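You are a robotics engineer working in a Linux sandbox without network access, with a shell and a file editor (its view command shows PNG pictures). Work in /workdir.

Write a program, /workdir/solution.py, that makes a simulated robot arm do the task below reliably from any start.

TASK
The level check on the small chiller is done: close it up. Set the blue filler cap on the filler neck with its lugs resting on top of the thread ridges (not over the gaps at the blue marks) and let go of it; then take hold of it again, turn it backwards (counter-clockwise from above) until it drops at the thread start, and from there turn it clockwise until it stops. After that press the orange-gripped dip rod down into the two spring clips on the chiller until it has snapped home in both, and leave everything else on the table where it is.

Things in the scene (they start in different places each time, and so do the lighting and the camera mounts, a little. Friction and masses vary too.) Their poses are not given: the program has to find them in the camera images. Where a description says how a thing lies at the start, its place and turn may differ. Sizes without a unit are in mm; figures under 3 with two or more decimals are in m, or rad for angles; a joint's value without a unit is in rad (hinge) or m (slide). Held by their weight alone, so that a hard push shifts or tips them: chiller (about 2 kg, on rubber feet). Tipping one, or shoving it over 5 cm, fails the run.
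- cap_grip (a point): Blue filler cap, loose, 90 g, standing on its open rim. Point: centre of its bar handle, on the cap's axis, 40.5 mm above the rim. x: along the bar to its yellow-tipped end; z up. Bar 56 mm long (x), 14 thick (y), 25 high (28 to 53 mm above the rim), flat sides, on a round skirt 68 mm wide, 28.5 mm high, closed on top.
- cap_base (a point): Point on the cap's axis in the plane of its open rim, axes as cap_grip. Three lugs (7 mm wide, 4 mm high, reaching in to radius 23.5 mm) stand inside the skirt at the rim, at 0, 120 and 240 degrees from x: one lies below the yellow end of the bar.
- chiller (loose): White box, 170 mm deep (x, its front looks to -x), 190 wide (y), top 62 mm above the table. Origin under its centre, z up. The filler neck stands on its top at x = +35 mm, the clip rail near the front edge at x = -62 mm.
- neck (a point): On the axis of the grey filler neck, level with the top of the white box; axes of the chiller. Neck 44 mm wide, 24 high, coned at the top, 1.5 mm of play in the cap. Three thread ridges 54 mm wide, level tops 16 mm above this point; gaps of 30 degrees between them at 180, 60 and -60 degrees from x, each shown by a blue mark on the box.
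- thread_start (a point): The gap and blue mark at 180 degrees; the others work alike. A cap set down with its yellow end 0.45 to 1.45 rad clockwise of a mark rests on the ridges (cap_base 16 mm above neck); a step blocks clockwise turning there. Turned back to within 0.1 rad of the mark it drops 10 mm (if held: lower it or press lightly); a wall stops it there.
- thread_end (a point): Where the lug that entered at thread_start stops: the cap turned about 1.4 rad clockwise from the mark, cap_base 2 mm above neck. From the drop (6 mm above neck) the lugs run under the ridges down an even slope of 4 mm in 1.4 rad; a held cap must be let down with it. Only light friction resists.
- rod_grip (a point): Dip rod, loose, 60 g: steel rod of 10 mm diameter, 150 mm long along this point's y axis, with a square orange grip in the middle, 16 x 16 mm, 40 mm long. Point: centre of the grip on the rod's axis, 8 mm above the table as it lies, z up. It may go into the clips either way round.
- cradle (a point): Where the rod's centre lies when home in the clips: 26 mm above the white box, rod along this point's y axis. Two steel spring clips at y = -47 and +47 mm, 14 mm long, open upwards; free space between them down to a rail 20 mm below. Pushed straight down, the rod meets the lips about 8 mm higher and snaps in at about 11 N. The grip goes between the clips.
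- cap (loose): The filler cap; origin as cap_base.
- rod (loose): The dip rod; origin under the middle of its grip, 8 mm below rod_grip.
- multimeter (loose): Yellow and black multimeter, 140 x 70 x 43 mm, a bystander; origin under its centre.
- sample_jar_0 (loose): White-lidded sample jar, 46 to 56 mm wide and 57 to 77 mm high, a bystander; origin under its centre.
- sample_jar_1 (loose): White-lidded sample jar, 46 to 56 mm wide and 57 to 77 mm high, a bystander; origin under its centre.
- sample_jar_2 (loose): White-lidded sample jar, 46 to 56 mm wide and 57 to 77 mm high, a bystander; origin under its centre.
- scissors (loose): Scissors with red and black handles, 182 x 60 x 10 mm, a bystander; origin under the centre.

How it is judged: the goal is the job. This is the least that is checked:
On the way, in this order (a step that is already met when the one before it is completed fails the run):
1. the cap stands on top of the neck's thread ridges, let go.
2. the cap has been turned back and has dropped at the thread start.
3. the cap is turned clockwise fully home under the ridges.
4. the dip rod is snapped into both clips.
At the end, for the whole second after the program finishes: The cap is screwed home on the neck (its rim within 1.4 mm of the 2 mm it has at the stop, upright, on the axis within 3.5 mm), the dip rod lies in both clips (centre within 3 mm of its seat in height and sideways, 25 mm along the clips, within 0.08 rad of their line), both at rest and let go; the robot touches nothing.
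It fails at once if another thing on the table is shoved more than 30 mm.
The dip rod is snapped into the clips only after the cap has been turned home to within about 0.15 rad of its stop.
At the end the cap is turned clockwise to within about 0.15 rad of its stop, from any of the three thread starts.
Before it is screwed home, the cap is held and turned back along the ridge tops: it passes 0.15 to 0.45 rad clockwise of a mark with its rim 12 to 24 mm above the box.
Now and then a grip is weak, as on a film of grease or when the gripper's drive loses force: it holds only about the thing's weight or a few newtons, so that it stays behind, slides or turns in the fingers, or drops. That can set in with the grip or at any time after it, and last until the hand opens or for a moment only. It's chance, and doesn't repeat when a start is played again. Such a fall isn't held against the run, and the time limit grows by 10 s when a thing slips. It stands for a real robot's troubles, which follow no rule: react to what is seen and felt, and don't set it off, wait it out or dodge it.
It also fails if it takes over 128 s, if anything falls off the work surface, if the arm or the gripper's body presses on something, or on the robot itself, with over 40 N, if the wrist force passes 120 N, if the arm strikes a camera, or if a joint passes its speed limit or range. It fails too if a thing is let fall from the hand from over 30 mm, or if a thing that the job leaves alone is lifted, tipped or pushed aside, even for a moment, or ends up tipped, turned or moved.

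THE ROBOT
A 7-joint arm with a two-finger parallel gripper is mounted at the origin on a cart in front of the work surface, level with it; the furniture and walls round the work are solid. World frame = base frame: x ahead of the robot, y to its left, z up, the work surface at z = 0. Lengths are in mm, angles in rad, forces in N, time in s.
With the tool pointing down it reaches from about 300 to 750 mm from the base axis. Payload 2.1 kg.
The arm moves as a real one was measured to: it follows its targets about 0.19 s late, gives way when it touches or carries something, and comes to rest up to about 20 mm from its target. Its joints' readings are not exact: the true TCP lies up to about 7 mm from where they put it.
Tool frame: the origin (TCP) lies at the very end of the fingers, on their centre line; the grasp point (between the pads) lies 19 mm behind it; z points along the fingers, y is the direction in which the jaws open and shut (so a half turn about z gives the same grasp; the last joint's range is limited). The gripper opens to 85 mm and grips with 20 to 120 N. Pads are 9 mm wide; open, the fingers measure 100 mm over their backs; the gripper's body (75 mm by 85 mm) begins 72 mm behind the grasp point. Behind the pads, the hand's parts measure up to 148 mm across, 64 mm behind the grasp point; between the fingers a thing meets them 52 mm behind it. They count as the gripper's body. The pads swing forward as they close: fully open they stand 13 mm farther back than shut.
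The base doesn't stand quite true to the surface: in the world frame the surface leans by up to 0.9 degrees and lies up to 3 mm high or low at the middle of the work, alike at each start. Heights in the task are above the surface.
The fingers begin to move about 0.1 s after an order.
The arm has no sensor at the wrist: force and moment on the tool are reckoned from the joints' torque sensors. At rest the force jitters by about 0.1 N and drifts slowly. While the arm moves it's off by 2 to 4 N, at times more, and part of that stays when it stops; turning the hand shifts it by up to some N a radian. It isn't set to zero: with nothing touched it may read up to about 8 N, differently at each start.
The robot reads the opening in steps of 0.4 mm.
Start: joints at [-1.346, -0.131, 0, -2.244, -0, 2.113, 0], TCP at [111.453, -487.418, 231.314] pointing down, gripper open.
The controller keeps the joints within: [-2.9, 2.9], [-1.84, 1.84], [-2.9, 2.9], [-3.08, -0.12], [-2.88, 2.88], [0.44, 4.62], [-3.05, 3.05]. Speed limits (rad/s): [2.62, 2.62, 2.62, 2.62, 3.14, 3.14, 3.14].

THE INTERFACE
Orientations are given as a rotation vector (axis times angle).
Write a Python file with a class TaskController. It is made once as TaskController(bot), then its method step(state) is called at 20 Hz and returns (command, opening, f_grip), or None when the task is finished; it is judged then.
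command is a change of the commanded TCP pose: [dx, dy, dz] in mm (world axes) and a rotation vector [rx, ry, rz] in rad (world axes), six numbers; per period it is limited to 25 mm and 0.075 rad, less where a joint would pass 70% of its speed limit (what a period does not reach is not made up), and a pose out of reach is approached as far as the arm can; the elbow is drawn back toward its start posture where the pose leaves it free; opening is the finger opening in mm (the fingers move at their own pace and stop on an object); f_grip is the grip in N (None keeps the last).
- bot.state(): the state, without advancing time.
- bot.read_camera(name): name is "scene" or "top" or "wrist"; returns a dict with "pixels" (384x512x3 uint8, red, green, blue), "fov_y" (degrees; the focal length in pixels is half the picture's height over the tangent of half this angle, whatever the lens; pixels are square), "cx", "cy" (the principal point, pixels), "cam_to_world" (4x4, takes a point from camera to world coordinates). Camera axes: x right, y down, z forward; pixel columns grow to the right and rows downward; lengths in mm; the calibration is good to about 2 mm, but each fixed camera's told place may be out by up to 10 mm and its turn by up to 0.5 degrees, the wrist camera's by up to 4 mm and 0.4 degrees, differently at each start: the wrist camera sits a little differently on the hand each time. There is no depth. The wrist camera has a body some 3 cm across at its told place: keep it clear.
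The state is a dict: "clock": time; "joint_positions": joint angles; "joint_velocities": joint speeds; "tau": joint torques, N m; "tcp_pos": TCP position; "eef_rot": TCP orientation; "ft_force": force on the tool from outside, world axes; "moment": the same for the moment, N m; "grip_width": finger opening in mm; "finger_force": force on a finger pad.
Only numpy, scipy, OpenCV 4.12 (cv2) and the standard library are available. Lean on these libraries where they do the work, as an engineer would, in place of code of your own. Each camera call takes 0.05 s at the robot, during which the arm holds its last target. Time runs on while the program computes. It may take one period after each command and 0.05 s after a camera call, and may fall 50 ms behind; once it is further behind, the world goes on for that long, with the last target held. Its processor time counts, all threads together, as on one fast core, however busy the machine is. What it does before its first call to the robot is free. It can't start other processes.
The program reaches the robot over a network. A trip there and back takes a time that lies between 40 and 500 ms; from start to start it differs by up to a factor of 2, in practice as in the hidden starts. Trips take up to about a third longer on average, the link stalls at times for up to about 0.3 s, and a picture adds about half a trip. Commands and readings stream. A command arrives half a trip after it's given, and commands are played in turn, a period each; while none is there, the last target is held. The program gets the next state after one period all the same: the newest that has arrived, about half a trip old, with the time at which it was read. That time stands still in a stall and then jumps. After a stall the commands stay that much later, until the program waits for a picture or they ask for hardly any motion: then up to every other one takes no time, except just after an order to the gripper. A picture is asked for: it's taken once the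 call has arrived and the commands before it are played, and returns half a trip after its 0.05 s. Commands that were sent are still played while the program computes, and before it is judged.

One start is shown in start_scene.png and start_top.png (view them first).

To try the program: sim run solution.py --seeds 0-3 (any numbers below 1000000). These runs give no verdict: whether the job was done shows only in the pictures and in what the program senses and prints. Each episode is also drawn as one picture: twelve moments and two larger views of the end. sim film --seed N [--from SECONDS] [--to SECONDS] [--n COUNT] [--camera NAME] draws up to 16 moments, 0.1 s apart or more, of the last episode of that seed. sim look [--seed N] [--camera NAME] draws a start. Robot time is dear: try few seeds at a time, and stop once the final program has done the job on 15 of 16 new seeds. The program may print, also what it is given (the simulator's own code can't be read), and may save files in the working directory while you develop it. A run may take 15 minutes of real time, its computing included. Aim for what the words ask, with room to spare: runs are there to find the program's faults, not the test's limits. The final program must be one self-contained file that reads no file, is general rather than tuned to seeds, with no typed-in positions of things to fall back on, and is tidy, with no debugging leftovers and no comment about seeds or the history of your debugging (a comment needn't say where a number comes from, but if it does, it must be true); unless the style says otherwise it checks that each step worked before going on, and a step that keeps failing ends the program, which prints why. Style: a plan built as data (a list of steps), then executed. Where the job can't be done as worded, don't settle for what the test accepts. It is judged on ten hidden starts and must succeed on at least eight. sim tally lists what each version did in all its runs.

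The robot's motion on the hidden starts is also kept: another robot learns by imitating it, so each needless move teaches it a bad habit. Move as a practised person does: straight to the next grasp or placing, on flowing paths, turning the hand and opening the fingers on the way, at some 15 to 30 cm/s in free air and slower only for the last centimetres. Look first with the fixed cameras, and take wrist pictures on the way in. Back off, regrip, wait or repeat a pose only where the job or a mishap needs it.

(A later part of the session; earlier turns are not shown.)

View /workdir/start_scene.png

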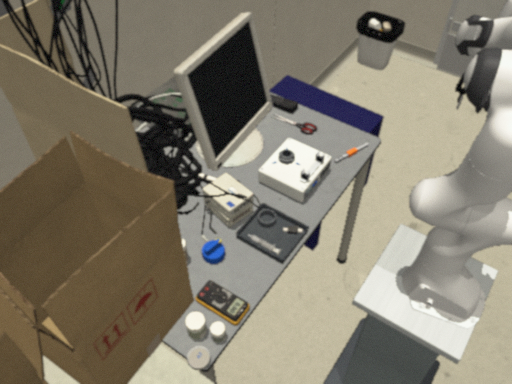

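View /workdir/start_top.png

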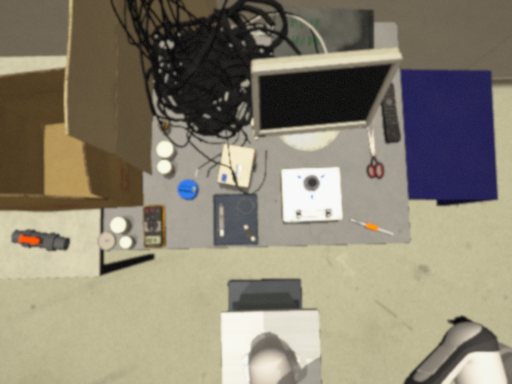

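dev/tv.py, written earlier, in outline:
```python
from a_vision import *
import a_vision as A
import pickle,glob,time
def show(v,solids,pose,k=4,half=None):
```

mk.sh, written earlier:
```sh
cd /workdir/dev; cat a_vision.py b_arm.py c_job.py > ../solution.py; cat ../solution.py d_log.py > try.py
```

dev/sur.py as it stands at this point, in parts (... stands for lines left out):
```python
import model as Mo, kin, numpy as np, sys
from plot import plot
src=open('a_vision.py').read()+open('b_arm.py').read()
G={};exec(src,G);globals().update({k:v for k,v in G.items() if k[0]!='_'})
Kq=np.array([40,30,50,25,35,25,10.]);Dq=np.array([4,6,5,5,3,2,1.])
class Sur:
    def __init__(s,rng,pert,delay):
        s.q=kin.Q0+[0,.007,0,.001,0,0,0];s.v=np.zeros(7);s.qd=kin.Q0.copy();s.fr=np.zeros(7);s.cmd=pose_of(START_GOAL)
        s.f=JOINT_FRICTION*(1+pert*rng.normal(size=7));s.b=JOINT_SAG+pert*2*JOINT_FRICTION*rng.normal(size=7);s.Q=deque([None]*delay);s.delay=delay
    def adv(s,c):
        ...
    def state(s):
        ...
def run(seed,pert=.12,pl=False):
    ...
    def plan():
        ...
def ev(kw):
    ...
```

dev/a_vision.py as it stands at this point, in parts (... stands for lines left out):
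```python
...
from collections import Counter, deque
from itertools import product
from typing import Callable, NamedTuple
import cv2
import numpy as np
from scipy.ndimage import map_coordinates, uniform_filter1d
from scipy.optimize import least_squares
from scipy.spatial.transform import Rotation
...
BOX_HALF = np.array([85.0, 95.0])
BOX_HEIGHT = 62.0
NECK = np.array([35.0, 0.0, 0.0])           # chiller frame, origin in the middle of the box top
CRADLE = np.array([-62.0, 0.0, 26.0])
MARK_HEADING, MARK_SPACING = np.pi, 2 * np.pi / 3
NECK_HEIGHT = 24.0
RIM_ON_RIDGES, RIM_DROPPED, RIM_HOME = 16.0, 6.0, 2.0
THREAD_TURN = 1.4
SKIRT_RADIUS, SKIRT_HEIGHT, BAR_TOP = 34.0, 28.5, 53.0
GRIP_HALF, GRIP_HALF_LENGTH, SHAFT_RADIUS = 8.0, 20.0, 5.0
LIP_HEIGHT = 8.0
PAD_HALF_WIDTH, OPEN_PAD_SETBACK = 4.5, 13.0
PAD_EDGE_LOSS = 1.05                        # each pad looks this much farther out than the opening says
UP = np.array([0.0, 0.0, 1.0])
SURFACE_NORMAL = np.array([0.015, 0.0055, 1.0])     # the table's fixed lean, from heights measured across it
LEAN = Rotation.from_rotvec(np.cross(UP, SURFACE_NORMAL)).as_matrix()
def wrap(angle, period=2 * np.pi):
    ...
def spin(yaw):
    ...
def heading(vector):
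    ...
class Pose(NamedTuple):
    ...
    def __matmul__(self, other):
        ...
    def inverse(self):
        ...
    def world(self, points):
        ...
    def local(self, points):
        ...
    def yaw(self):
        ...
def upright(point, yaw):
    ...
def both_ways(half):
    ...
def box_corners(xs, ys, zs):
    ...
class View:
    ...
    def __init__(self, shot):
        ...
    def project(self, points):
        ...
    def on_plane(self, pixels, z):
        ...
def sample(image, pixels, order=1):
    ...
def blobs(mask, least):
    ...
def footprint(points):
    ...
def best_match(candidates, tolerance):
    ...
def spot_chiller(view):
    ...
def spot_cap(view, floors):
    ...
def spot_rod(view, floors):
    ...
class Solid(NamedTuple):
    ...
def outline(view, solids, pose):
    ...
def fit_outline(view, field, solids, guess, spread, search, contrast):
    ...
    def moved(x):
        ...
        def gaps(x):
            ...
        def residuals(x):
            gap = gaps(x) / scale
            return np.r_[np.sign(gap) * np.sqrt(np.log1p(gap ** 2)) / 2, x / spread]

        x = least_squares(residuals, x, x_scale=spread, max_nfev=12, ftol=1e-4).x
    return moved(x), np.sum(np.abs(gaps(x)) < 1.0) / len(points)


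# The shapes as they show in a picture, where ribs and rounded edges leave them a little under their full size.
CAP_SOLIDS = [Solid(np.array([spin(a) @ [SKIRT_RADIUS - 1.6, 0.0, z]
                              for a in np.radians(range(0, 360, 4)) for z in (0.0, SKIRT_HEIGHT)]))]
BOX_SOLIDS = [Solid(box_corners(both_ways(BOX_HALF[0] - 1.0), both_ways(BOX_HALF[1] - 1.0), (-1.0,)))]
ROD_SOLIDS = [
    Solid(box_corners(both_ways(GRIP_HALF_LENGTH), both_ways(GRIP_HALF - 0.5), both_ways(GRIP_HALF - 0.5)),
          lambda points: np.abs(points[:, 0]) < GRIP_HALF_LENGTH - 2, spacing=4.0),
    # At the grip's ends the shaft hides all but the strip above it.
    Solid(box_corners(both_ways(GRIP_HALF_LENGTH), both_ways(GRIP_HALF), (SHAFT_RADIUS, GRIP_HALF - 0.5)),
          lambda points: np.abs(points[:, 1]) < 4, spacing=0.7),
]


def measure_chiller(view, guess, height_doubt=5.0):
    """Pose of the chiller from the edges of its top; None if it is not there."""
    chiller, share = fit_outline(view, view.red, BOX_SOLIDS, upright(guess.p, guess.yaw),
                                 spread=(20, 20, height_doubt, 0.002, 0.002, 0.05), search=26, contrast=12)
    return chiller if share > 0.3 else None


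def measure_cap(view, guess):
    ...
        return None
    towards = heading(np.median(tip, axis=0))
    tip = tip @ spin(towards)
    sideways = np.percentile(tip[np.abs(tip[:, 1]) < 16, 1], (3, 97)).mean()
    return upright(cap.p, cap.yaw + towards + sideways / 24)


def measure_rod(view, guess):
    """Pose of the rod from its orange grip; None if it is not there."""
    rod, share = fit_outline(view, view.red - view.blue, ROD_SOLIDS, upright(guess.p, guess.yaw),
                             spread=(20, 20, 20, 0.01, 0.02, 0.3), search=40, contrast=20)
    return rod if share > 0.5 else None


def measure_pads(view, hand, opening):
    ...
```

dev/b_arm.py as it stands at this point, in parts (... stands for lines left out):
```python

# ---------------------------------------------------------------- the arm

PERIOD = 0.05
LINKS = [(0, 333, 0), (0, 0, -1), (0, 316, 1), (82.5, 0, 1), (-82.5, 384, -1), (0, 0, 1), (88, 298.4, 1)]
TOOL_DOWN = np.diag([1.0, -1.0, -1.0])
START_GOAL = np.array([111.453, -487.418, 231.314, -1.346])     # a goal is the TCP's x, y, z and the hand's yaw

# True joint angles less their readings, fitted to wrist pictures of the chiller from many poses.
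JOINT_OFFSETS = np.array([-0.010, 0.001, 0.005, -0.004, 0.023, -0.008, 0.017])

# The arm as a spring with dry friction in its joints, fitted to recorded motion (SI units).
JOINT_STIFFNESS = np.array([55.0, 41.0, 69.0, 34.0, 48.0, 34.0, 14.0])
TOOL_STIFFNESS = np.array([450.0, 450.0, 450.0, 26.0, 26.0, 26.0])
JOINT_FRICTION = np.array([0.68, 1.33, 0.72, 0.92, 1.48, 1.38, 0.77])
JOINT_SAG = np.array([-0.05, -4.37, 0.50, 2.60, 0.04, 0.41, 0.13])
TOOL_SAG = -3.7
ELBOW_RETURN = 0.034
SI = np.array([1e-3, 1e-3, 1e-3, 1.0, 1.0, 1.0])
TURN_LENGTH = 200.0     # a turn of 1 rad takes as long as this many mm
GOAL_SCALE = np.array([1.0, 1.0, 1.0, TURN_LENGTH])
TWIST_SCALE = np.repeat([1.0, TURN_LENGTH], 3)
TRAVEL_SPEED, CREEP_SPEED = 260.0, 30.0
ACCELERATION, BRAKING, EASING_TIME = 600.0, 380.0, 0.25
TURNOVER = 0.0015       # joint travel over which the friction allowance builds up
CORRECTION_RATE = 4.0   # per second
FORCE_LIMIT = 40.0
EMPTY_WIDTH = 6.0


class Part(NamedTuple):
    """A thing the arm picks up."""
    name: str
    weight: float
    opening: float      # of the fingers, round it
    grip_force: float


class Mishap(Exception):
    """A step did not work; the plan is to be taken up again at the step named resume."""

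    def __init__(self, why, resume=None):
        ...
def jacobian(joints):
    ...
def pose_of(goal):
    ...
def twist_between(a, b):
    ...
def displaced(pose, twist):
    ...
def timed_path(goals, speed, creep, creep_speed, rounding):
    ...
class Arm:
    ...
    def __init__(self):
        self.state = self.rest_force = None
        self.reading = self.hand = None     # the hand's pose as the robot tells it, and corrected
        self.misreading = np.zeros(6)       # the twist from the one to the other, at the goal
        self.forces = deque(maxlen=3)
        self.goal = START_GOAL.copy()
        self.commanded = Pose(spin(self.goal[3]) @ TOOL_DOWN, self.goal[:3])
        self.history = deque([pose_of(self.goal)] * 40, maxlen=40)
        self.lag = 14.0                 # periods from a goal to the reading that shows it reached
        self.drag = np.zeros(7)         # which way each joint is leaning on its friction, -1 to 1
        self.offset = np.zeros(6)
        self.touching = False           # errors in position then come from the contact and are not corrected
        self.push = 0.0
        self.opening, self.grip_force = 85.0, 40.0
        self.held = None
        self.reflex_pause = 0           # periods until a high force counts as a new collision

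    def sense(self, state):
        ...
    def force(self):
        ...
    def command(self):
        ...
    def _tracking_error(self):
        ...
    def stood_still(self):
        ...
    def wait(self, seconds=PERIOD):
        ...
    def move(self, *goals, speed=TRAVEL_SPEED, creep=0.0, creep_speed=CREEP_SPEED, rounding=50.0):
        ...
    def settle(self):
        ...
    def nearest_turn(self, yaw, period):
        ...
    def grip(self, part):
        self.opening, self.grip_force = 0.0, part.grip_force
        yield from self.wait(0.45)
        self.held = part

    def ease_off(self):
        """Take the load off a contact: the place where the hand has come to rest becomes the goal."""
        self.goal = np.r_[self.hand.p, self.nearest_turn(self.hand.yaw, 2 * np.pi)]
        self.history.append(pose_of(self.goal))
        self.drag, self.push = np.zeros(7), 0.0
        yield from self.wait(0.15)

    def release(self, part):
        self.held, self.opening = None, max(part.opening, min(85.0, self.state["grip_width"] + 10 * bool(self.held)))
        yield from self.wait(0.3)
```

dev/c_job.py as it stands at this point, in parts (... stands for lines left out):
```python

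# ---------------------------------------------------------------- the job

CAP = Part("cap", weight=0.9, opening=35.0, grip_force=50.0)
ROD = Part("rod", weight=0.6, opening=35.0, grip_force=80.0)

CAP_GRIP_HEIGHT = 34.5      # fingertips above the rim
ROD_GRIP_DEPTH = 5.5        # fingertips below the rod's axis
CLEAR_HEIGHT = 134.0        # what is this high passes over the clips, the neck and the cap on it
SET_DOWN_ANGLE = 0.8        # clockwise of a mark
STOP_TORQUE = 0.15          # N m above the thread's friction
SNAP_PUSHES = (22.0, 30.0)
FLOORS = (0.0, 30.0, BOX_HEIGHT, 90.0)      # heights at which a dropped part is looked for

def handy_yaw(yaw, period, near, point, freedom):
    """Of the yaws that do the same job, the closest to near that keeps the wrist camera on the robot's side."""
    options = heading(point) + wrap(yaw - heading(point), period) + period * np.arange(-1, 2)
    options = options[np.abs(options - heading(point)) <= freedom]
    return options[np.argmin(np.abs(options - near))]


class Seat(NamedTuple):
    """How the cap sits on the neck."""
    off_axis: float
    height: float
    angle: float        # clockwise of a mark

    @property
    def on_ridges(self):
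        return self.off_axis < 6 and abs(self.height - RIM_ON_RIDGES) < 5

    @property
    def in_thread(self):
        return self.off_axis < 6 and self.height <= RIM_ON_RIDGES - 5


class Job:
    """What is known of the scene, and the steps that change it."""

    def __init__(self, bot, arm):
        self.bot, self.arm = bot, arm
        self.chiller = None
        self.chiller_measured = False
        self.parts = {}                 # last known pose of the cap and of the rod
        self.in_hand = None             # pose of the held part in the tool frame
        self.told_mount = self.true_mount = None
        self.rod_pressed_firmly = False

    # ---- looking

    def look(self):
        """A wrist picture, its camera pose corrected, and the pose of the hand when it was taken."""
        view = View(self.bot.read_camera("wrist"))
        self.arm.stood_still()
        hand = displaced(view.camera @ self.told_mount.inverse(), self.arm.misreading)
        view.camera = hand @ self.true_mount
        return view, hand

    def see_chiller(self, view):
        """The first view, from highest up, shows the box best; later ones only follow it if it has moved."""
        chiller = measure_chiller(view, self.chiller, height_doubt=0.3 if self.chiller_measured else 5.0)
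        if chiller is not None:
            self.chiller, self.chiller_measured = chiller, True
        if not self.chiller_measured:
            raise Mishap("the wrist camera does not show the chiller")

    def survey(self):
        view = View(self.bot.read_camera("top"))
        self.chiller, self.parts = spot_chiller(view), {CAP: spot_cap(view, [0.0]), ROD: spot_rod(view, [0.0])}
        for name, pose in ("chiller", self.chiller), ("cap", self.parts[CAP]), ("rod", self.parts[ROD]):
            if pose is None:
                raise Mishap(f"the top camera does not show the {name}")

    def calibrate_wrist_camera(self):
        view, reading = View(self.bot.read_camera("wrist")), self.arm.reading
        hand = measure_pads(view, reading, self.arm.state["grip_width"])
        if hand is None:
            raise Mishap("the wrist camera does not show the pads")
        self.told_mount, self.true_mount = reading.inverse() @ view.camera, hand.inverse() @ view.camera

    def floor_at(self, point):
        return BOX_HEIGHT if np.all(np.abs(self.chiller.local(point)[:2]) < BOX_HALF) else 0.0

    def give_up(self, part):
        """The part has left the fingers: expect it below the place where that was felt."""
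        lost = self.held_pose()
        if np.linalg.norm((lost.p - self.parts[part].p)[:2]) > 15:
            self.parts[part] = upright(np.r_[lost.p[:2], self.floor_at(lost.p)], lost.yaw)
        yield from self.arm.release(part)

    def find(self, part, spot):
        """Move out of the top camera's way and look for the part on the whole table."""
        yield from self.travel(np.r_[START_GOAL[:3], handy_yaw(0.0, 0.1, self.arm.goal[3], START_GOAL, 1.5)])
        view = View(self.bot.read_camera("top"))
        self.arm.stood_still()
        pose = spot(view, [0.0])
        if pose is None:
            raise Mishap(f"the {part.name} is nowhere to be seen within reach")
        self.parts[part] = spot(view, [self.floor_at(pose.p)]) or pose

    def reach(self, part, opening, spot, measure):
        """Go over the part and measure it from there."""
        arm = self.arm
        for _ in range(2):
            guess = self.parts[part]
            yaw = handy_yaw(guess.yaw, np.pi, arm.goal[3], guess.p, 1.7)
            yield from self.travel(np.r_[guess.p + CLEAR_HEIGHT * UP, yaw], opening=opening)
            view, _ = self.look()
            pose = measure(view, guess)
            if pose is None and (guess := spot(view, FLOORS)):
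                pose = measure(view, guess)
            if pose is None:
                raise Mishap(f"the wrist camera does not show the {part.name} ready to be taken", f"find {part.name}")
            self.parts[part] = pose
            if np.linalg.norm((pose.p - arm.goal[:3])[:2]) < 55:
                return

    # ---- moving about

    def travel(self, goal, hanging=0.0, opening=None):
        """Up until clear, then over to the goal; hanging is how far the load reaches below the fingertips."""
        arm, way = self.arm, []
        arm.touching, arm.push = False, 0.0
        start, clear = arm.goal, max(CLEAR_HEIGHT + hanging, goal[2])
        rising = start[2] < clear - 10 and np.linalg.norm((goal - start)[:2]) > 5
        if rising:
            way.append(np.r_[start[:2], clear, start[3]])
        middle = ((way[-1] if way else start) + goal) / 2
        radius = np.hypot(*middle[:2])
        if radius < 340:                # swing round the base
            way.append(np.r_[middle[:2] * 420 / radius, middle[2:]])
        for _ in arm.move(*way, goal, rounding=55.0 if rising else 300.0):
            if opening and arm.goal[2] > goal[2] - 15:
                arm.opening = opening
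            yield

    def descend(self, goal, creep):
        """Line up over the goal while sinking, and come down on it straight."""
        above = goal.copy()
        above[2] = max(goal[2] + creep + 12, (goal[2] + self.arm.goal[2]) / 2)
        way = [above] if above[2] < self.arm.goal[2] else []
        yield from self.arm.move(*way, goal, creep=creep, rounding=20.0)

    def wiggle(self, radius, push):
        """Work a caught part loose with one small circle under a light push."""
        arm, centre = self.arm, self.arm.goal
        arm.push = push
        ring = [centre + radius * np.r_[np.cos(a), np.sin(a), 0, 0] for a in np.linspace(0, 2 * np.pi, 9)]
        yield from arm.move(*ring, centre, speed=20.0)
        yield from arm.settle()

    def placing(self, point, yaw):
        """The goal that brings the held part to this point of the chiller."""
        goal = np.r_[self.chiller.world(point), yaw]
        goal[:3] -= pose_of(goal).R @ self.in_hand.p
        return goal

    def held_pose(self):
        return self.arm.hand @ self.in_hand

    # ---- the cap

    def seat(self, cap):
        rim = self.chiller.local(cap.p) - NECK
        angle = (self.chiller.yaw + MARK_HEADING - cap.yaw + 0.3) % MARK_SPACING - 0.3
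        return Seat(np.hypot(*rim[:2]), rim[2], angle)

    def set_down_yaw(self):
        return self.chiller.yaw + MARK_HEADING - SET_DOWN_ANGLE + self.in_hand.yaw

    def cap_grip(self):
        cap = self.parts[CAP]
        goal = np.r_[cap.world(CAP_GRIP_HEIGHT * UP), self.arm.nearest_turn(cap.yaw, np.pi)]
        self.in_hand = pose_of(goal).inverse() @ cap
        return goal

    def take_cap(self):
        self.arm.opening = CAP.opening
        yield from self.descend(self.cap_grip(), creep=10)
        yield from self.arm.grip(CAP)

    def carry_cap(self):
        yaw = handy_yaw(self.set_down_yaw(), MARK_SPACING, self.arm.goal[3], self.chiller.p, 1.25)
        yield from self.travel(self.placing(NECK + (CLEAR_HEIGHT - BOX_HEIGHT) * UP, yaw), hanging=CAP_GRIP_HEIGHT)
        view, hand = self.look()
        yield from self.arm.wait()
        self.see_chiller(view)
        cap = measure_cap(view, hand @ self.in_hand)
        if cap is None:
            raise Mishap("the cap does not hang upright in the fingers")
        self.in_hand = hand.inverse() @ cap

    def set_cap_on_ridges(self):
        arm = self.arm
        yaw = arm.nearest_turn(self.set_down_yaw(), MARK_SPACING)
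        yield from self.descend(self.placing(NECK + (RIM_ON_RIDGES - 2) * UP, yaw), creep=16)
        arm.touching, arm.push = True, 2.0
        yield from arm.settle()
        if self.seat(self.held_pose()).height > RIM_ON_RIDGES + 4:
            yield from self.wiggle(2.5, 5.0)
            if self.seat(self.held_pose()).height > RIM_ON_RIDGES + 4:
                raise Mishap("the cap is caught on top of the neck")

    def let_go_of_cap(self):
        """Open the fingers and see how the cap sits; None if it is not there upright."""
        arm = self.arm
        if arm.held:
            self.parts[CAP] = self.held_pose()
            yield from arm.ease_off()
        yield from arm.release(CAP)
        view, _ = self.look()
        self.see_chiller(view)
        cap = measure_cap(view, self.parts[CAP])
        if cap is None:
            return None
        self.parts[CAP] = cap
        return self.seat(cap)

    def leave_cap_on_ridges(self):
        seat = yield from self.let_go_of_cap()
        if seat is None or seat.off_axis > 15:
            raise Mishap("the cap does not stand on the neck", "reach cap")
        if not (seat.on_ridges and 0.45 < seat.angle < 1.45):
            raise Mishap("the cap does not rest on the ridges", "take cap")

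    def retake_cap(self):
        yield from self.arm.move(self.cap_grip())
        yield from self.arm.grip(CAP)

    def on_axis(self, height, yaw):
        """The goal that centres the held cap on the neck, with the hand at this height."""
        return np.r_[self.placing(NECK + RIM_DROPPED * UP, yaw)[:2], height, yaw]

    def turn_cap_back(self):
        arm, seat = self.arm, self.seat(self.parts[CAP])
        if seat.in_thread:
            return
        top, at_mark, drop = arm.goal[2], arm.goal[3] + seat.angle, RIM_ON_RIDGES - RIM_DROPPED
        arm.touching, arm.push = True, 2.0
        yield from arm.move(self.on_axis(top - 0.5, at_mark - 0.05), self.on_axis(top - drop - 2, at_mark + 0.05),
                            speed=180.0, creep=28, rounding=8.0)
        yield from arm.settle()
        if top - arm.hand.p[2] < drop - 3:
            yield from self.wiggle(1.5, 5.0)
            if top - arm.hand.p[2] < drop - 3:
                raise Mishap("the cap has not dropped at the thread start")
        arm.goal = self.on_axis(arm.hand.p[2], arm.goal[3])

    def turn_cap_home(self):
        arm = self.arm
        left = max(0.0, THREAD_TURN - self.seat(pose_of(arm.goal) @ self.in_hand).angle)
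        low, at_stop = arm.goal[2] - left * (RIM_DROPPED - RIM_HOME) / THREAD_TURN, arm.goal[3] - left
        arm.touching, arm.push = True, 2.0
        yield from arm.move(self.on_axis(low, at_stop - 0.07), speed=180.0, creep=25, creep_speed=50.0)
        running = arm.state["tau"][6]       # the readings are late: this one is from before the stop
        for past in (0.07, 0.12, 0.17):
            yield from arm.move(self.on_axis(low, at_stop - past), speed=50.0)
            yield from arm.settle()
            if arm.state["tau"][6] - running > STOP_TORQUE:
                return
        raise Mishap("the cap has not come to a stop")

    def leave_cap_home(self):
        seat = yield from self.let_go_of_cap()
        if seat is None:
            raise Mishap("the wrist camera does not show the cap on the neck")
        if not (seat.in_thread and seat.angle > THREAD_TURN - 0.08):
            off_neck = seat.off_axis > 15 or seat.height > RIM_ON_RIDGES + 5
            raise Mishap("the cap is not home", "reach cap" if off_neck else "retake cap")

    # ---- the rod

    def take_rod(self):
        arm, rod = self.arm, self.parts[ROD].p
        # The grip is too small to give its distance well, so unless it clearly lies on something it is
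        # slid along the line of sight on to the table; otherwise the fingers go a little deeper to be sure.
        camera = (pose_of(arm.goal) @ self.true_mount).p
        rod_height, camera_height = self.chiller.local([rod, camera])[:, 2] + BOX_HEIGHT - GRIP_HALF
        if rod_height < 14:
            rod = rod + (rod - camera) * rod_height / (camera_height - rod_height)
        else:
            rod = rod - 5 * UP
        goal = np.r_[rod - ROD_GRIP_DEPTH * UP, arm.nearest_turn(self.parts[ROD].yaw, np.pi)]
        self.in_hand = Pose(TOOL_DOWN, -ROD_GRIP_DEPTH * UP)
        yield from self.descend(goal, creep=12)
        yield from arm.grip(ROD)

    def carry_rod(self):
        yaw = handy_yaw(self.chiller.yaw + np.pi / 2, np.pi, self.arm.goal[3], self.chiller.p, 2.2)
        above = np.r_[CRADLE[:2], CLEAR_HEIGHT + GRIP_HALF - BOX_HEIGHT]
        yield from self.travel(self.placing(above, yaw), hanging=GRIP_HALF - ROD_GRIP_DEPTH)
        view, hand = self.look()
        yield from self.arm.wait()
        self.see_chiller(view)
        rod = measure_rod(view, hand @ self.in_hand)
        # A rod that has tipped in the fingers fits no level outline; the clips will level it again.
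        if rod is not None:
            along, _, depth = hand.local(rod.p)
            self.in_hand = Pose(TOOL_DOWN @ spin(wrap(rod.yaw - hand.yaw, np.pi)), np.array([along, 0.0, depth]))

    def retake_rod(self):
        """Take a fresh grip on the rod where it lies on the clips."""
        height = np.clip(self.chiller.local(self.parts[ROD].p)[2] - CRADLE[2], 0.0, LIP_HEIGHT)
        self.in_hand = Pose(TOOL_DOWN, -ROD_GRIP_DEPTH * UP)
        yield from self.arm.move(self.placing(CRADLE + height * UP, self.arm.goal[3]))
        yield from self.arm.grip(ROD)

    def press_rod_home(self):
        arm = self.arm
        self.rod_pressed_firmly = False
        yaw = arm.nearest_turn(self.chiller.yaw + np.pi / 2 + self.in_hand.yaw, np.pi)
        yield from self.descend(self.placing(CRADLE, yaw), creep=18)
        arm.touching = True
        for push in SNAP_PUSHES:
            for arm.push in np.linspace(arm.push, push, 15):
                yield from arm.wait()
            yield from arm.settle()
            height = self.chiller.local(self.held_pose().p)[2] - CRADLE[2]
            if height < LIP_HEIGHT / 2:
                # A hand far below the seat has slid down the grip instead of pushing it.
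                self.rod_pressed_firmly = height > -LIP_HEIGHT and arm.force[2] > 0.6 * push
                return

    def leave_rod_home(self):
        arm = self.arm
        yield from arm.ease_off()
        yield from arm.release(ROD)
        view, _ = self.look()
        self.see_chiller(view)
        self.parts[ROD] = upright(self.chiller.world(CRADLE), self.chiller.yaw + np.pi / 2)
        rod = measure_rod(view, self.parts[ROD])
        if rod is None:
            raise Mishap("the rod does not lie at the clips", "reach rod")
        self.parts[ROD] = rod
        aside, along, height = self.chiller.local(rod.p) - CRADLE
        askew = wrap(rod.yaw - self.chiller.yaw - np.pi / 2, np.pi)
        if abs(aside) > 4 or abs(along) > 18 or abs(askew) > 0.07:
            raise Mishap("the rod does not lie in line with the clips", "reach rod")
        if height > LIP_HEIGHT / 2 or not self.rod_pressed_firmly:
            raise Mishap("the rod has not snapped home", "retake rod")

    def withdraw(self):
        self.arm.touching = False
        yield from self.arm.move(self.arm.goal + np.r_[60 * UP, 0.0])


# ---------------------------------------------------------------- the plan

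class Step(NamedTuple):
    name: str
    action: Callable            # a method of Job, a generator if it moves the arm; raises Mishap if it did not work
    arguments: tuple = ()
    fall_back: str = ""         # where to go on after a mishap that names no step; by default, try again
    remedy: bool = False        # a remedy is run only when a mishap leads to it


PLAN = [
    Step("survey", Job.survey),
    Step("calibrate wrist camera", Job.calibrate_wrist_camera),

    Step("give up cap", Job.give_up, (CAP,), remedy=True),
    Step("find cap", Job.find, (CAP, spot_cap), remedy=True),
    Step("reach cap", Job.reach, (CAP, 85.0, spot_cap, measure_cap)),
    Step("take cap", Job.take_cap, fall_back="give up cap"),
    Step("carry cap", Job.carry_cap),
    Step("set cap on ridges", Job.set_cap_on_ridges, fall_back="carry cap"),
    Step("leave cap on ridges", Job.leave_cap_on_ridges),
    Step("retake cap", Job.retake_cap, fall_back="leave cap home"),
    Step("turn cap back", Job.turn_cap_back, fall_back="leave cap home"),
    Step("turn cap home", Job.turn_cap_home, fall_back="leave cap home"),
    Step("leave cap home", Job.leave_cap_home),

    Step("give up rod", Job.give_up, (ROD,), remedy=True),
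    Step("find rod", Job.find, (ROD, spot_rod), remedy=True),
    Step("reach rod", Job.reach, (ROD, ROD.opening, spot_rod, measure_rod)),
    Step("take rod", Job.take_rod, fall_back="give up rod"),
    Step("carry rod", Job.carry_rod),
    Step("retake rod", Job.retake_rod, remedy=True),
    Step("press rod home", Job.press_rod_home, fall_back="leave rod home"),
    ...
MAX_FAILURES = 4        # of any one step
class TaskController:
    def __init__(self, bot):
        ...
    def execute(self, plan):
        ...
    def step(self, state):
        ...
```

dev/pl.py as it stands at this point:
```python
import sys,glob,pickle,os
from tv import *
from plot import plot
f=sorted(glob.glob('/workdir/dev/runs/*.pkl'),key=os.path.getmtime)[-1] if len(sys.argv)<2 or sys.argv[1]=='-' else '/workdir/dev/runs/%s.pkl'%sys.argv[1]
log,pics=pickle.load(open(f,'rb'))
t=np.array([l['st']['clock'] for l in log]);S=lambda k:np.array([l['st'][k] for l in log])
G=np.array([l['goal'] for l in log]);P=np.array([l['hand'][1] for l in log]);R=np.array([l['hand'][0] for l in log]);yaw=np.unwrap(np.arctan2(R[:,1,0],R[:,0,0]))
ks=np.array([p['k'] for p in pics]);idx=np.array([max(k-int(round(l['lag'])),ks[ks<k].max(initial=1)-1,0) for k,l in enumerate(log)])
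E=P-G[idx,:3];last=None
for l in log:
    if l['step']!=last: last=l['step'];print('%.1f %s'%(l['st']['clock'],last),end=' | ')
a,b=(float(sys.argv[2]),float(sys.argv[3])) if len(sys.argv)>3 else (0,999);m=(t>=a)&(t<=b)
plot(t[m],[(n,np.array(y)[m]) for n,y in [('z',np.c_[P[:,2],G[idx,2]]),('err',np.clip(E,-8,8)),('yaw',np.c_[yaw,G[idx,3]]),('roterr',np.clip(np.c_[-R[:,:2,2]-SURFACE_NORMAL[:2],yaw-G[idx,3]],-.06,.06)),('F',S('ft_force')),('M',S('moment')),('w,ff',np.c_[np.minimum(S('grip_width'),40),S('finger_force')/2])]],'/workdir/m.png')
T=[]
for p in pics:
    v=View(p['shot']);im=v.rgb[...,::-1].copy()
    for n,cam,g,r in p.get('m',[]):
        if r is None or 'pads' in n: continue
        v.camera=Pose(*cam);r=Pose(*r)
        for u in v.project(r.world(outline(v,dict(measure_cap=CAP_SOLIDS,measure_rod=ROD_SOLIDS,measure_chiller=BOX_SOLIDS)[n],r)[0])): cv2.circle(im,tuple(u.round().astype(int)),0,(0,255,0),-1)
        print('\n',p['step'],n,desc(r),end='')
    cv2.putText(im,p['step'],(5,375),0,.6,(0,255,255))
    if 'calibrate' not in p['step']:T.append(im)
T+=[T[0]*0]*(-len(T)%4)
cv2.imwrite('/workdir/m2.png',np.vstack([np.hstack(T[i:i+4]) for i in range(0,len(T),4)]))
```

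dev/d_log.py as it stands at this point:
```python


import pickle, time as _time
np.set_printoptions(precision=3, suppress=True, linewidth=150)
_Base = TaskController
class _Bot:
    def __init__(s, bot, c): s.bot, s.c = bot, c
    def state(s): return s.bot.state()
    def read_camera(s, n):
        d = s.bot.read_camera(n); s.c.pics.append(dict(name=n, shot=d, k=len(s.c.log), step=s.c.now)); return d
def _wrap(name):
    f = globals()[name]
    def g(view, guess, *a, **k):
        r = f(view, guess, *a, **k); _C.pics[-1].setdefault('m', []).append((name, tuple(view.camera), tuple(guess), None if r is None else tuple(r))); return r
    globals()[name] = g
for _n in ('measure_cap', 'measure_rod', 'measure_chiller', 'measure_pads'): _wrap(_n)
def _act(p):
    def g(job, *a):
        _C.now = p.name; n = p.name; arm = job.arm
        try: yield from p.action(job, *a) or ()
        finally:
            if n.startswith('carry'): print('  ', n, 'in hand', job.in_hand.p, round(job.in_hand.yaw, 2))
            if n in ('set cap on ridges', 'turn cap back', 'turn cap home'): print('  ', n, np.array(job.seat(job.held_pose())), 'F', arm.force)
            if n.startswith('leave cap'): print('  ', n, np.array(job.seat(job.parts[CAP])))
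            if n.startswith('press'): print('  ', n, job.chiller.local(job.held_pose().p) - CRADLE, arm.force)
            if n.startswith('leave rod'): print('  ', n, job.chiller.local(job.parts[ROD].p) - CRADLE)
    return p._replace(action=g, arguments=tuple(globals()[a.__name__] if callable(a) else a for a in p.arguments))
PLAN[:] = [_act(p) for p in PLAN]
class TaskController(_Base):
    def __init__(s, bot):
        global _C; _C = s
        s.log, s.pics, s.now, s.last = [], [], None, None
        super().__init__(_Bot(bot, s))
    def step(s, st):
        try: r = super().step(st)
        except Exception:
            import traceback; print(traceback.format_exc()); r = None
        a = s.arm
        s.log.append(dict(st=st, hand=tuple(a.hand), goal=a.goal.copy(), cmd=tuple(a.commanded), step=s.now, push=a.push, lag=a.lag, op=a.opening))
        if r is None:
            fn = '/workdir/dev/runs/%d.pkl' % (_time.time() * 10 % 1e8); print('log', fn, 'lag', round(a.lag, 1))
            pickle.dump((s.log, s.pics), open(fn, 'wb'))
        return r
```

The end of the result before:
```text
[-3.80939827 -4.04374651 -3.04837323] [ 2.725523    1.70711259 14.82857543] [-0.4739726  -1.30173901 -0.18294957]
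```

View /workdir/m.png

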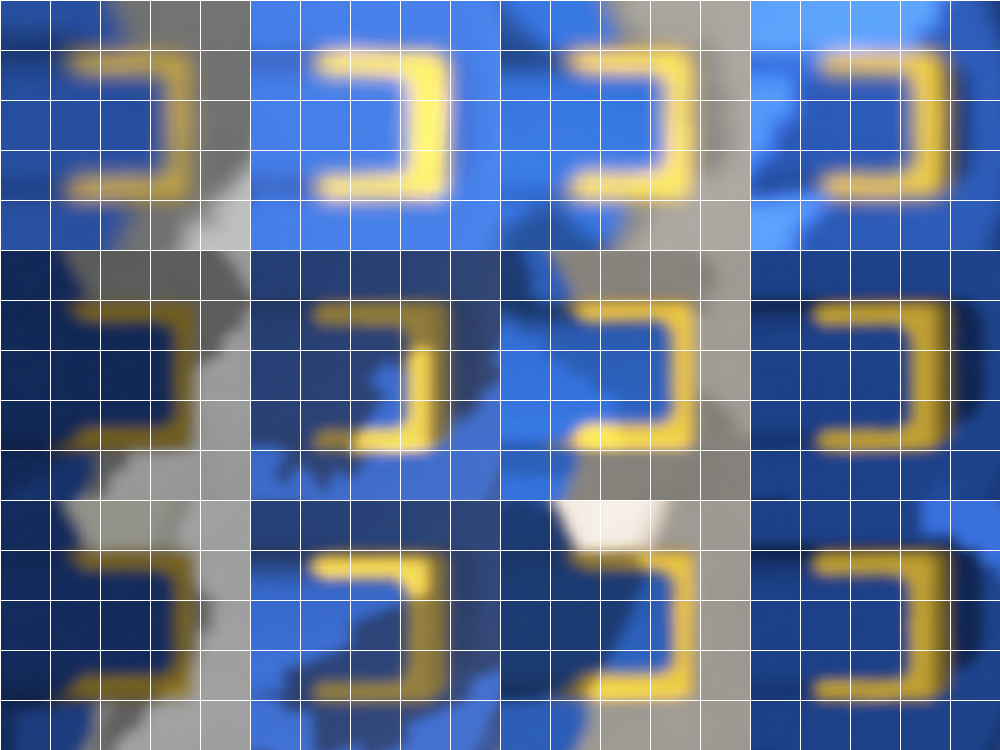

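```bash
cd /workdir/dev; python3 - <<'E'
def sub(s,a,b):
    assert a in s,a
    return s.replace(a,b)
s=open('a_vision.py').read()
i=s.index("def measure_chiller");j=s.index("def measure_rod")
s=s[:i]+'''def measure_chiller(view, guess, known):
    """Pose of the chiller from the edges of its top, near a rough or an already known one; None if it is not there."""
    doubt, search = ((3, 3, 0.3), 8) if known else ((20, 20, 5), 34)
    chiller, share = fit_outline(view, view.red, BOX_SOLIDS, upright(guess.p, guess.yaw),
                                 spread=(*doubt, 0.002, 0.002, 0.05), search=search, contrast=12)
    return chiller if share > 0.35 else None


def measure_skirt(view, guess):
    """Pose of the upright cap from its skirt, with the yaw of the guess; None if it is not there."""
    cap, share = fit_outline(view, view.blue - view.red, CAP_SOLIDS, upright(guess.p, guess.yaw),
                             spread=(20, 20, 20, 0.01, 0.01, 0.001), search=40, contrast=12)
    return cap if share > 0.4 else None


def measure_cap(view, guess):
    """Pose of the upright cap, its yaw from the yellow edging of the bar's tip; None if either does not show."""
    cap = measure_skirt(view, guess)
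    if cap is None:
        return None
    yellowness = np.clip((view.green - view.blue) / (view.green + 15), 0, 0.5)
    turns = np.arange(-np.pi, np.pi, 0.005)
    turned = Rotation.from_euler("z", turns[:, None]).as_matrix().transpose(0, 2, 1)
    on_edging, within = (sample(yellowness, view.project(cap.world(points @ turned))).mean(axis=1)
                         for points in (TIP_EDGING, TIP_WITHIN))
    match = uniform_filter1d(on_edging - within, 9, mode="wrap")
    return upright(cap.p, cap.yaw + turns[match.argmax()]) if match.max() > 0.1 else None


'''+s[j:]
s=sub(s,'''BOX_SOLIDS = ''','''TIP_EDGING = np.vstack([box_corners(np.linspace(18.5, 27, 9), both_ways(6.3), (BAR_TOP - 1,)),
                        box_corners((27.7,), np.linspace(-5, 5, 9), (BAR_TOP - 1,))])
TIP_WITHIN = box_corners((19, 21, 23), (-2, 0, 2), (BAR_TOP - 1,))
BOX_SOLIDS = ''')
open('a_vision.py','w').write(s)

s=open('b_arm.py').read()
s=sub(s,"        self.opening, self.grip_force = 0.0, part.grip_force\n","        self.opening, self.grip_force, self.touching = 0.0, part.grip_force, True\n")
i=s.index("    def release(")
s=s[:i]+'''    def release(self):
        if self.held:
            self.opening = np.clip(self.state["grip_width"] + 10, OPENING, 85.0)
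        self.held = None
        yield from self.wait(0.3)
        self.touching = False

'''
s=sub(s,"    opening: float      # of the fingers, round it\n","")
s=sub(s,"EMPTY_WIDTH = 6.0","OPENING, EMPTY_WIDTH = 35.0, 6.0")
s=sub(s,"self.opening, self.grip_force = 85.0, 40.0","self.opening, self.grip_force = OPENING, 40.0")
s=sub(s,'''        self.opening, self.grip_force, self.touching = 0.0, part.grip_force, True
        yield from self.wait(0.45)
        self.held = part
''','''        self.opening, self.grip_force, self.touching, self.held = 0.0, part.grip_force, True, part
        yield from self.wait(0.45)
''')
open('b_arm.py','w').write(s)

s=open('c_job.py').read()
s=s.replace(" opening=35.0,","").replace("arm.release(part)","arm.release()").replace("release(CAP)","release()").replace("release(ROD)","release()")
s=sub(s,"ROD_GRIP_DEPTH = 5.5","ROD_GRIP_DEPTH = 5.0")
s=sub(s,'''    options = heading(point) + wrap(yaw - heading(point), period) + period * np.arange(-1, 2)
    options = options[np.abs(options - heading(point)) <= freedom]
''','''    easiest = 1.5 * heading(point)      # at the sides, the camera is also turned in, away from the furniture
    options = easiest + wrap(yaw - easiest, period) + period * np.arange(-1, 2)
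    options = options[np.abs(options - easiest) <= freedom]
''')
s=sub(s,"height_doubt=0.3 if self.chiller_measured else 5.0","known=self.chiller_measured")
s=sub(s,"def reach(self, part, opening, spot, measure)","def reach(self, part, spot, measure)")
s=sub(s,"        arm = self.arm\n        for _ in range(2):","        arm = self.arm\n        arm.opening = OPENING\n        for _ in range(2):")
s=sub(s,"guess.p, 1.7)","guess.p, 1.65)").replace(", opening=opening)",")").replace("hanging=0.0, opening=None","hanging=0.0")
s=sub(s,'''        for _ in arm.move(*way, goal, rounding=55.0 if rising else 300.0):
            if opening and arm.goal[2] > goal[2] - 15:
                arm.opening = opening
            yield
''','''        yield from arm.move(*way, goal, rounding=55.0 if rising else 300.0)
''')
s=sub(s,"np.r_[START_GOAL[:3], handy_yaw(0.0, 0.1, self.arm.goal[3], START_GOAL, 1.5)]","START_GOAL")
i=s.index("    def cap_grip");j=s.index("    def carry_cap")
s=s[:i]+'''    def take_cap(self):
        cap = self.parts[CAP]
        goal = np.r_[cap.world(CAP_GRIP_HEIGHT * UP), self.arm.nearest_turn(cap.yaw, np.pi)]
        self.in_hand = pose_of(goal).inverse() @ cap
        yield from self.descend(goal, creep=10)
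        yield from self.arm.grip(CAP)

'''+s[j:]
s=sub(s,"cap = measure_cap(view, hand @ self.in_hand)","cap = measure_skirt(view, hand @ self.in_hand)")
s=sub(s,'''        view, _ = self.look()
        self.see_chiller(view)
        cap = measure_cap(view, self.parts[CAP])
        if cap is None:
            return None
''','''        view, _ = self.look()
        self.see_chiller(view)
        cap = measure_cap(view, self.parts[CAP])
        if cap is None:                 # a finger may hide the yellow tip
            yield from self.travel(np.r_[arm.goal[:2], self.parts[CAP].p[2] + CLEAR_HEIGHT, arm.goal[3]])
            cap = measure_cap(self.look()[0], self.parts[CAP])
        if cap is None:
            return None
''')
s=sub(s,'''    def retake_cap(self):
        yield from self.arm.move(self.cap_grip())
        yield from self.arm.grip(CAP)

''','')
s=s.replace("Job.retake_cap","Job.take_cap").replace("(CAP, 85.0, ","(CAP, ").replace("(ROD, ROD.opening, ","(ROD, ")
s=sub(s,"        self.arm.touching = False\n        yield from self.arm.move(self.arm.goal +","        yield from self.arm.move(self.arm.goal +")
s=sub(s,"        arm.touching, arm.push = True, 2.0\n        yield from arm.move(self.on_axis(top","        arm.push = 2.0\n        yield from arm.move(self.on_axis(top")
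s=sub(s,"        arm.touching, arm.push = True, 2.0\n        yield from arm.move(self.on_axis(low","        arm.push = 2.0\n        yield from arm.move(self.on_axis(low")
open('c_job.py','w').write(s)
E
cat > stress.py <<'E'
from tv import *
from multiprocessing import Pool
def one(f):
    rng=np.random.default_rng(0);log,pics=pickle.load(open(f,'rb'));out=[]
    for p in pics[2:]:
        for n,cam,g,r in p.get('m',[]):
            if r is None: continue
            v=View(p['shot']);v.camera=Pose(*cam);r=Pose(*r);st=p['step']
            if n=='measure_chiller':
                if st!='carry cap':continue
                fn=lambda v,g:measure_chiller(v,g,False);d=20;dy=.04
            elif st=='carry cap': fn=measure_skirt;d=6;dy=0
            else: fn=getattr(A,n);d=20 if 'reach' in st else 5;dy=.15 if 'reach' in st else .03
            ref=fn(v,r);rgb=v.rgb.copy();E=[]
            for i in range(10):
                sh=dict(p['shot']);sh['pixels']=np.clip(rgb*(rng.uniform(.55,1.2)*rng.uniform(.92,1.08,3))+rng.normal(0,2,rgb.shape),0,255).astype(np.uint8);w=View(sh);w.camera=v.camera
                m=fn(w,upright(r.p+rng.uniform(-1,1,3)*[d,d,4],r.yaw+rng.uniform(-dy,dy)))
                E.append([99,99,9] if m is None or ref is None else [np.hypot(*(m.p-ref.p)[:2]),abs(m.p[2]-ref.p[2]),abs(wrap(m.yaw-ref.yaw))])
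            e=np.max(E,0);out.append((st,n,e,0 if ref is None else wrap(ref.yaw-r.yaw)))
    return f,out
for f,out in Pool(4).map(one,sorted(glob.glob('runs/*.pkl'))):
    for st,n,e,dy in out:
        if e[0]>1 or e[1]>2 or e[2]>.02 or abs(dy)>.02: print(f,st,n,e,round(dy,3))
E
OMP_NUM_THREADS=1 python3 stress.py
```

```text
runs/92151268.pkl reach cap measure_cap [0.183 0.377 0.005] -0.022
runs/92151268.pkl leave cap home measure_cap [0.215 0.436 0.007] -0.027
runs/92151268.pkl reach rod measure_rod [0.85  3.302 0.01 ] -0.014
runs/92153822.pkl reach rod measure_rod [0.787 2.168 0.01 ] -0.003
runs/92153894.pkl reach rod measure_rod [0.694 2.396 0.005] 0.004
runs/92153894.pkl carry rod measure_rod [1.342 0.671 0.084] -0.003
runs/92153920.pkl reach cap measure_cap [0.149 0.268 0.005] 0.033
runs/92153920.pkl leave cap on ridges measure_cap [99 99  9] 0
runs/92153990.pkl reach cap measure_cap [0.235 0.698 0.009] 0.113
runs/92153990.pkl reach cap measure_cap [0.258 0.726 0.004] 0.078
runs/92153990.pkl leave cap home measure_cap [0.419 0.805 0.005] 0.023
runs/92153990.pkl carry rod measure_rod [0.136 0.261 0.01 ] 0.024
runs/92158008.pkl reach rod measure_rod [0.734 2.427 0.049] -0.025
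runs/92158008.pkl carry rod measure_rod [1.03  1.027 0.063] 0.002
runs/92158017.pkl reach rod measure_rod [0.924 1.1   0.031] 0.002
```

```bash
cd /workdir/dev; cat > s2.py <<'E'
from tv import *
_f=A.fit_outline;SH=[]
def f(*a,**k):
    r=_f(*a,**k);SH.append(round(float(r[1]),2));return r
A.fit_outline=f
T=[]
for fn,step,name in [('92153920','leave cap on ridges','measure_cap'),('92153894','carry rod','measure_rod'),('92158008','carry rod','measure_rod')]:
    log,pics=pickle.load(open('runs/%s.pkl'%fn,'rb'));rng=np.random.default_rng(1)
    p=[p for p in pics if p['step']==step][0];n,cam,g,r=[m for m in p['m'] if m[0]==name][0];r=Pose(*r);worst=None
    for i in range(25):
        gain=rng.uniform(.55,1.2)*rng.uniform(.92,1.08,3)
        sh=dict(p['shot']);sh['pixels']=np.clip(sh['pixels']*gain+rng.normal(0,2,(384,512,3)),0,255).astype(np.uint8);w=View(sh);w.camera=Pose(*cam)
        m=getattr(A,name)(w,upright(r.p+rng.uniform(-1,1,3)*[5,5,4],r.yaw+rng.uniform(-.03,.03)))
        e=9 if m is None else abs(wrap(m.yaw-r.yaw))
        if e>.025:print(fn,gain,round(e,3),SH[-1])
        if worst is None or e>worst[0]: worst=(e,w,m or r)
    _,w,m=worst;k=6;h=320;im=show(w,CAP_SOLIDS if 'cap' in name else ROD_SOLIDS,m,k);u=(w.project(m.p)*k).astype(int);T.append(im[u[1]-h:u[1]+h,u[0]-h:u[0]+h])
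cv2.imwrite('../m.png',np.hstack(T))
E
python3 s2.py
```

View /workdir/m.png

```text
92153920 [0.946 0.832 0.946] 9 0.59
92153920 [0.931 0.865 0.836] 9 0.56
92153920 [1.078 1.179 1.141] 9 0.64
92153920 [0.684 0.729 0.701] 9 0.61
92153920 [0.83  0.752 0.779] 9 0.6
92153920 [0.753 0.803 0.804] 9 0.61
92153920 [1.132 1.075 1.138] 9 0.64
92153920 [0.867 0.984 0.87 ] 9 0.64
92153920 [0.751 0.792 0.748] 9 0.58
92153920 [1.258 1.135 1.098] 9 0.63
92153920 [0.64  0.585 0.592] 9 0.59
92153920 [0.759 0.812 0.769] 9 0.58
92153920 [0.717 0.712 0.626] 9 0.6
92153920 [0.664 0.624 0.607] 9 0.6
92153920 [0.982 1.109 1.003] 9 0.62
92153920 [0.914 0.876 0.96 ] 9 0.65
92153920 [0.798 0.743 0.717] 9 0.59
92153920 [0.782 0.773 0.857] 9 0.62
92153920 [0.979 0.869 0.93 ] 9 0.6
92153920 [0.948 0.941 0.964] 9 0.59
92153920 [0.561 0.544 0.543] 9 0.6
92153920 [0.654 0.632 0.62 ] 9 0.6
92153920 [0.97  0.987 0.959] 9 0.62
92153920 [0.731 0.696 0.695] 9 0.55
92153920 [0.601 0.576 0.648] 9 0.56
92153894 [1.132 1.075 1.138] 0.038 0.76
92153894 [0.64  0.585 0.592] 0.088 0.78
92153894 [0.798 0.743 0.717] 0.045 0.78
92153894 [0.782 0.773 0.857] 0.087 0.75
92153894 [0.979 0.869 0.93 ] 0.042 0.78
92158008 [0.64  0.585 0.592] 0.057 0.83
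92158008 [0.982 1.109 1.003] 0.057 0.8
92158008 [0.654 0.632 0.62 ] 0.057 0.78
```

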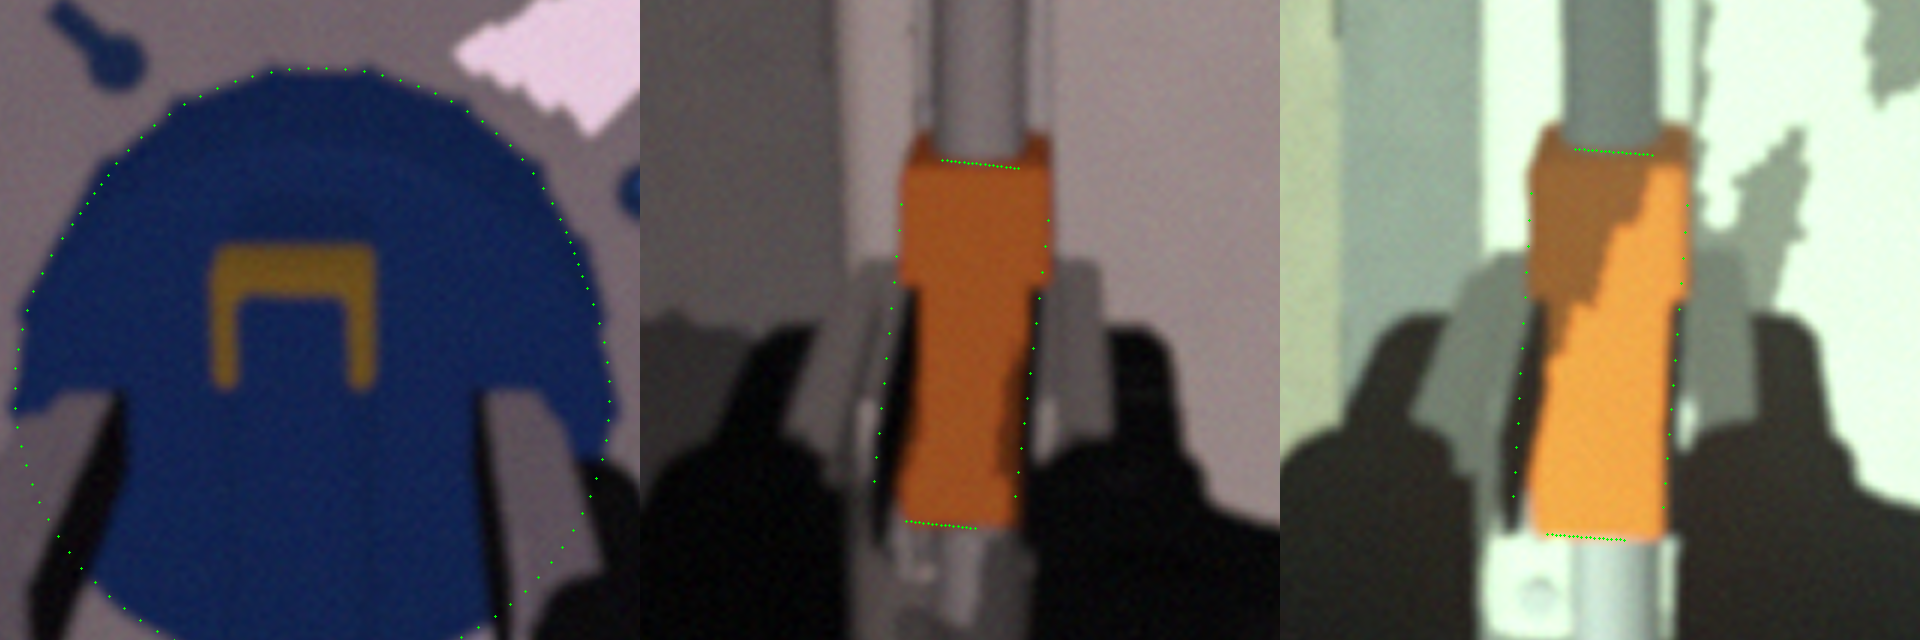

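```bash
cd /workdir/dev; python3 - <<'E'
def sub(s,a,b):
    assert a in s,a
    return s.replace(a,b)
s=open('a_vision.py').read()
i=s.index("    on_edging, within =");j=s.index("    return upright(cap.p, cap.yaw + turns")
s=s[:i]+'''
    def mean_along(points):
        return sample(yellowness, view.project(cap.world(points @ turned))).mean(axis=1)

    # A cap that leans a little shows its tip nearer to its middle or farther from it.
    match = np.max([mean_along(TIP_EDGING + [out, 0, 0]) for out in (-3.0, -1.5, 0.0, 1.5, 3.0)], axis=0)
    match = uniform_filter1d(match - mean_along(TIP_WITHIN), 5, mode="wrap")
'''+s[j:]
s=sub(s,"np.pi, 0.005)","np.pi, 0.01)").replace("box_corners((19, 21, 23), (-2","box_corners((17, 19, 21), (-2")
s=sub(s,"def measure_rod(view, guess):","def measure_rod(view, guess, yaw_doubt=0.3):").replace("0.01, 0.02, 0.3), search","0.01, 0.02, yaw_doubt), search")
open('a_vision.py','w').write(s)
s=open('c_job.py').read()
s=sub(s,"measure_rod(view, hand @ self.in_hand)","measure_rod(view, hand @ self.in_hand, yaw_doubt=0.005)")
s=sub(s,"Pose(TOOL_DOWN @ spin(wrap(rod.yaw - hand.yaw, np.pi)), np.array","Pose(TOOL_DOWN, np.array")
s=sub(s,"np.pi / 2 + self.in_hand.yaw, np.pi)","np.pi / 2, np.pi)")
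open('c_job.py','w').write(s)
s=open('d_log.py').read()
s=s.replace("'measure_chiller', 'measure_pads')","'measure_chiller', 'measure_pads')")
open('d_log.py','w').write(s)
E
sed -i 's/^for _n in (\x27measure_cap\x27,/for _n in (\x27measure_skirt\x27, \x27measure_cap\x27,/' d_log.py
sed -i 's/dict(measure_cap=CAP_SOLIDS,/dict(measure_cap=CAP_SOLIDS,measure_skirt=CAP_SOLIDS,/' pl.py
python3 s2.py | grep -c 92153920; OMP_NUM_THREADS=1 python3 stress.py; python3 - <<'E'
from tv import *
import time
log,pics=pickle.load(open('runs/92153920.pkl','rb'));p=pics[4];v=View(p['shot']);v.camera=Pose(*p['m'][1][1])
t=time.process_time();measure_cap(v,Pose(*p['m'][1][2]));print(time.process_time()-t)
E
cat > e_fault.py <<'E'

_Logged = TaskController
class TaskController(_Logged):
    """Faults: cap dropped in mid-carry, weak grip while turning home, rod dropped in mid-carry, first press without grip."""
    def __init__(s, bot):
        super().__init__(bot); s.cnt = Counter(); s.prev = None; s.visit = Counter()
    def step(s, st):
        r = super().step(st)
        if r is None: return r
        if s.now != s.prev: s.visit[s.now] += 1; s.prev = s.now
        s.cnt[s.now] += 1; c, o, f = r; n = s.cnt[s.now]
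        if s.visit[s.now] == 1:
            if s.now == 'carry cap' and n >= CAPN: o = 20 if n < CAPN + 3 else 0
            if s.now == 'turn cap home' and n > 8: o = 70
            if s.now == 'carry rod' and n >= RODN: o = 22 if n < RODN + 3 else 0
            if s.now == 'press rod home' and s.arm.goal[2] < 90: o = 17.5
        return c, o, f
E
sh mk.sh; (cat try.py; echo "CAPN, RODN = 22, 22"; cat e_fault.py) > fault.py; cd ..; sim run dev/fault.py --seeds 8,10
```

```text
0
runs/92150415.pkl reach cap measure_cap [0.202 0.344 0.008] -0.022
runs/92151268.pkl reach cap measure_cap [0.183 0.377 0.008] -0.022
runs/92151268.pkl leave cap home measure_cap [0.215 0.436 0.017] -0.032
runs/92151268.pkl reach rod measure_rod [0.85  3.302 0.01 ] -0.014
runs/92153822.pkl reach rod measure_rod [0.787 2.168 0.01 ] -0.003
runs/92153894.pkl reach rod measure_rod [0.694 2.396 0.005] 0.004
runs/92153894.pkl carry rod measure_rod [1.342 0.671 0.084] -0.003
runs/92153920.pkl reach cap measure_cap [0.149 0.268 0.012] 0.028
runs/92153990.pkl reach cap measure_cap [0.235 0.698 0.014] 0.118
runs/92153990.pkl reach cap measure_cap [0.258 0.726 0.007] 0.078
runs/92153990.pkl carry rod measure_rod [0.136 0.261 0.01 ] 0.024
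runs/92158008.pkl reach rod measure_rod [0.734 2.427 0.049] -0.025
runs/92158008.pkl carry rod measure_rod [1.03  1.027 0.063] 0.002
runs/92158017.pkl reach rod measure_rod [0.924 1.1   0.031] 0.002
0.04421465999999996
seed 8: ran (48.65 s, 0.07 s of it while the program computed)
  peaks (forces smoothed over 0.04 s; joint_speed as a share of its limit): {'wrist_N': 3.19, 'joint_speed': 0.23}
  printed:
       carry cap in hand [-0.   0.  34.5] 3.14
    carry cap: the cap is not in the fingers
    reach cap: the wrist camera does not show the cap ready to be taken
    reach cap: the wrist camera does not show the cap ready to be taken
    reach cap: the wrist camera does not show the cap ready to be taken
    reach cap: the wrist camera does not show the cap ready to be taken
    Stopped: 'reach cap' failed 4 times.
    log /workdir/dev/runs/92160967.pkl lag 15.7
seed 10: ran (29.47 s, 0.13 s of it while the program computed)
  peaks (forces smoothed over 0.04 s; joint_speed as a share of its limit): {'wrist_N': 4.59, 'joint_speed': 0.33}
  printed:
       carry cap in hand [-0.   0.  34.5] -3.14
    carry cap: the cap is not in the fingers
    reach cap: the wrist camera does not show the cap ready to be taken
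    reach cap: the wrist camera does not show the cap ready to be taken
    reach cap: the wrist camera does not show the cap ready to be taken
    reach cap: the wrist camera does not show the cap ready to be taken
    Stopped: 'reach cap' failed 4 times.
    log /workdir/dev/runs/92160737.pkl lag 13.5
seed 8 drawn, picture: /workdir/pics/film_15_8.png
seed 10 drawn, picture: /workdir/pics/film_15_10.png
2 run
```

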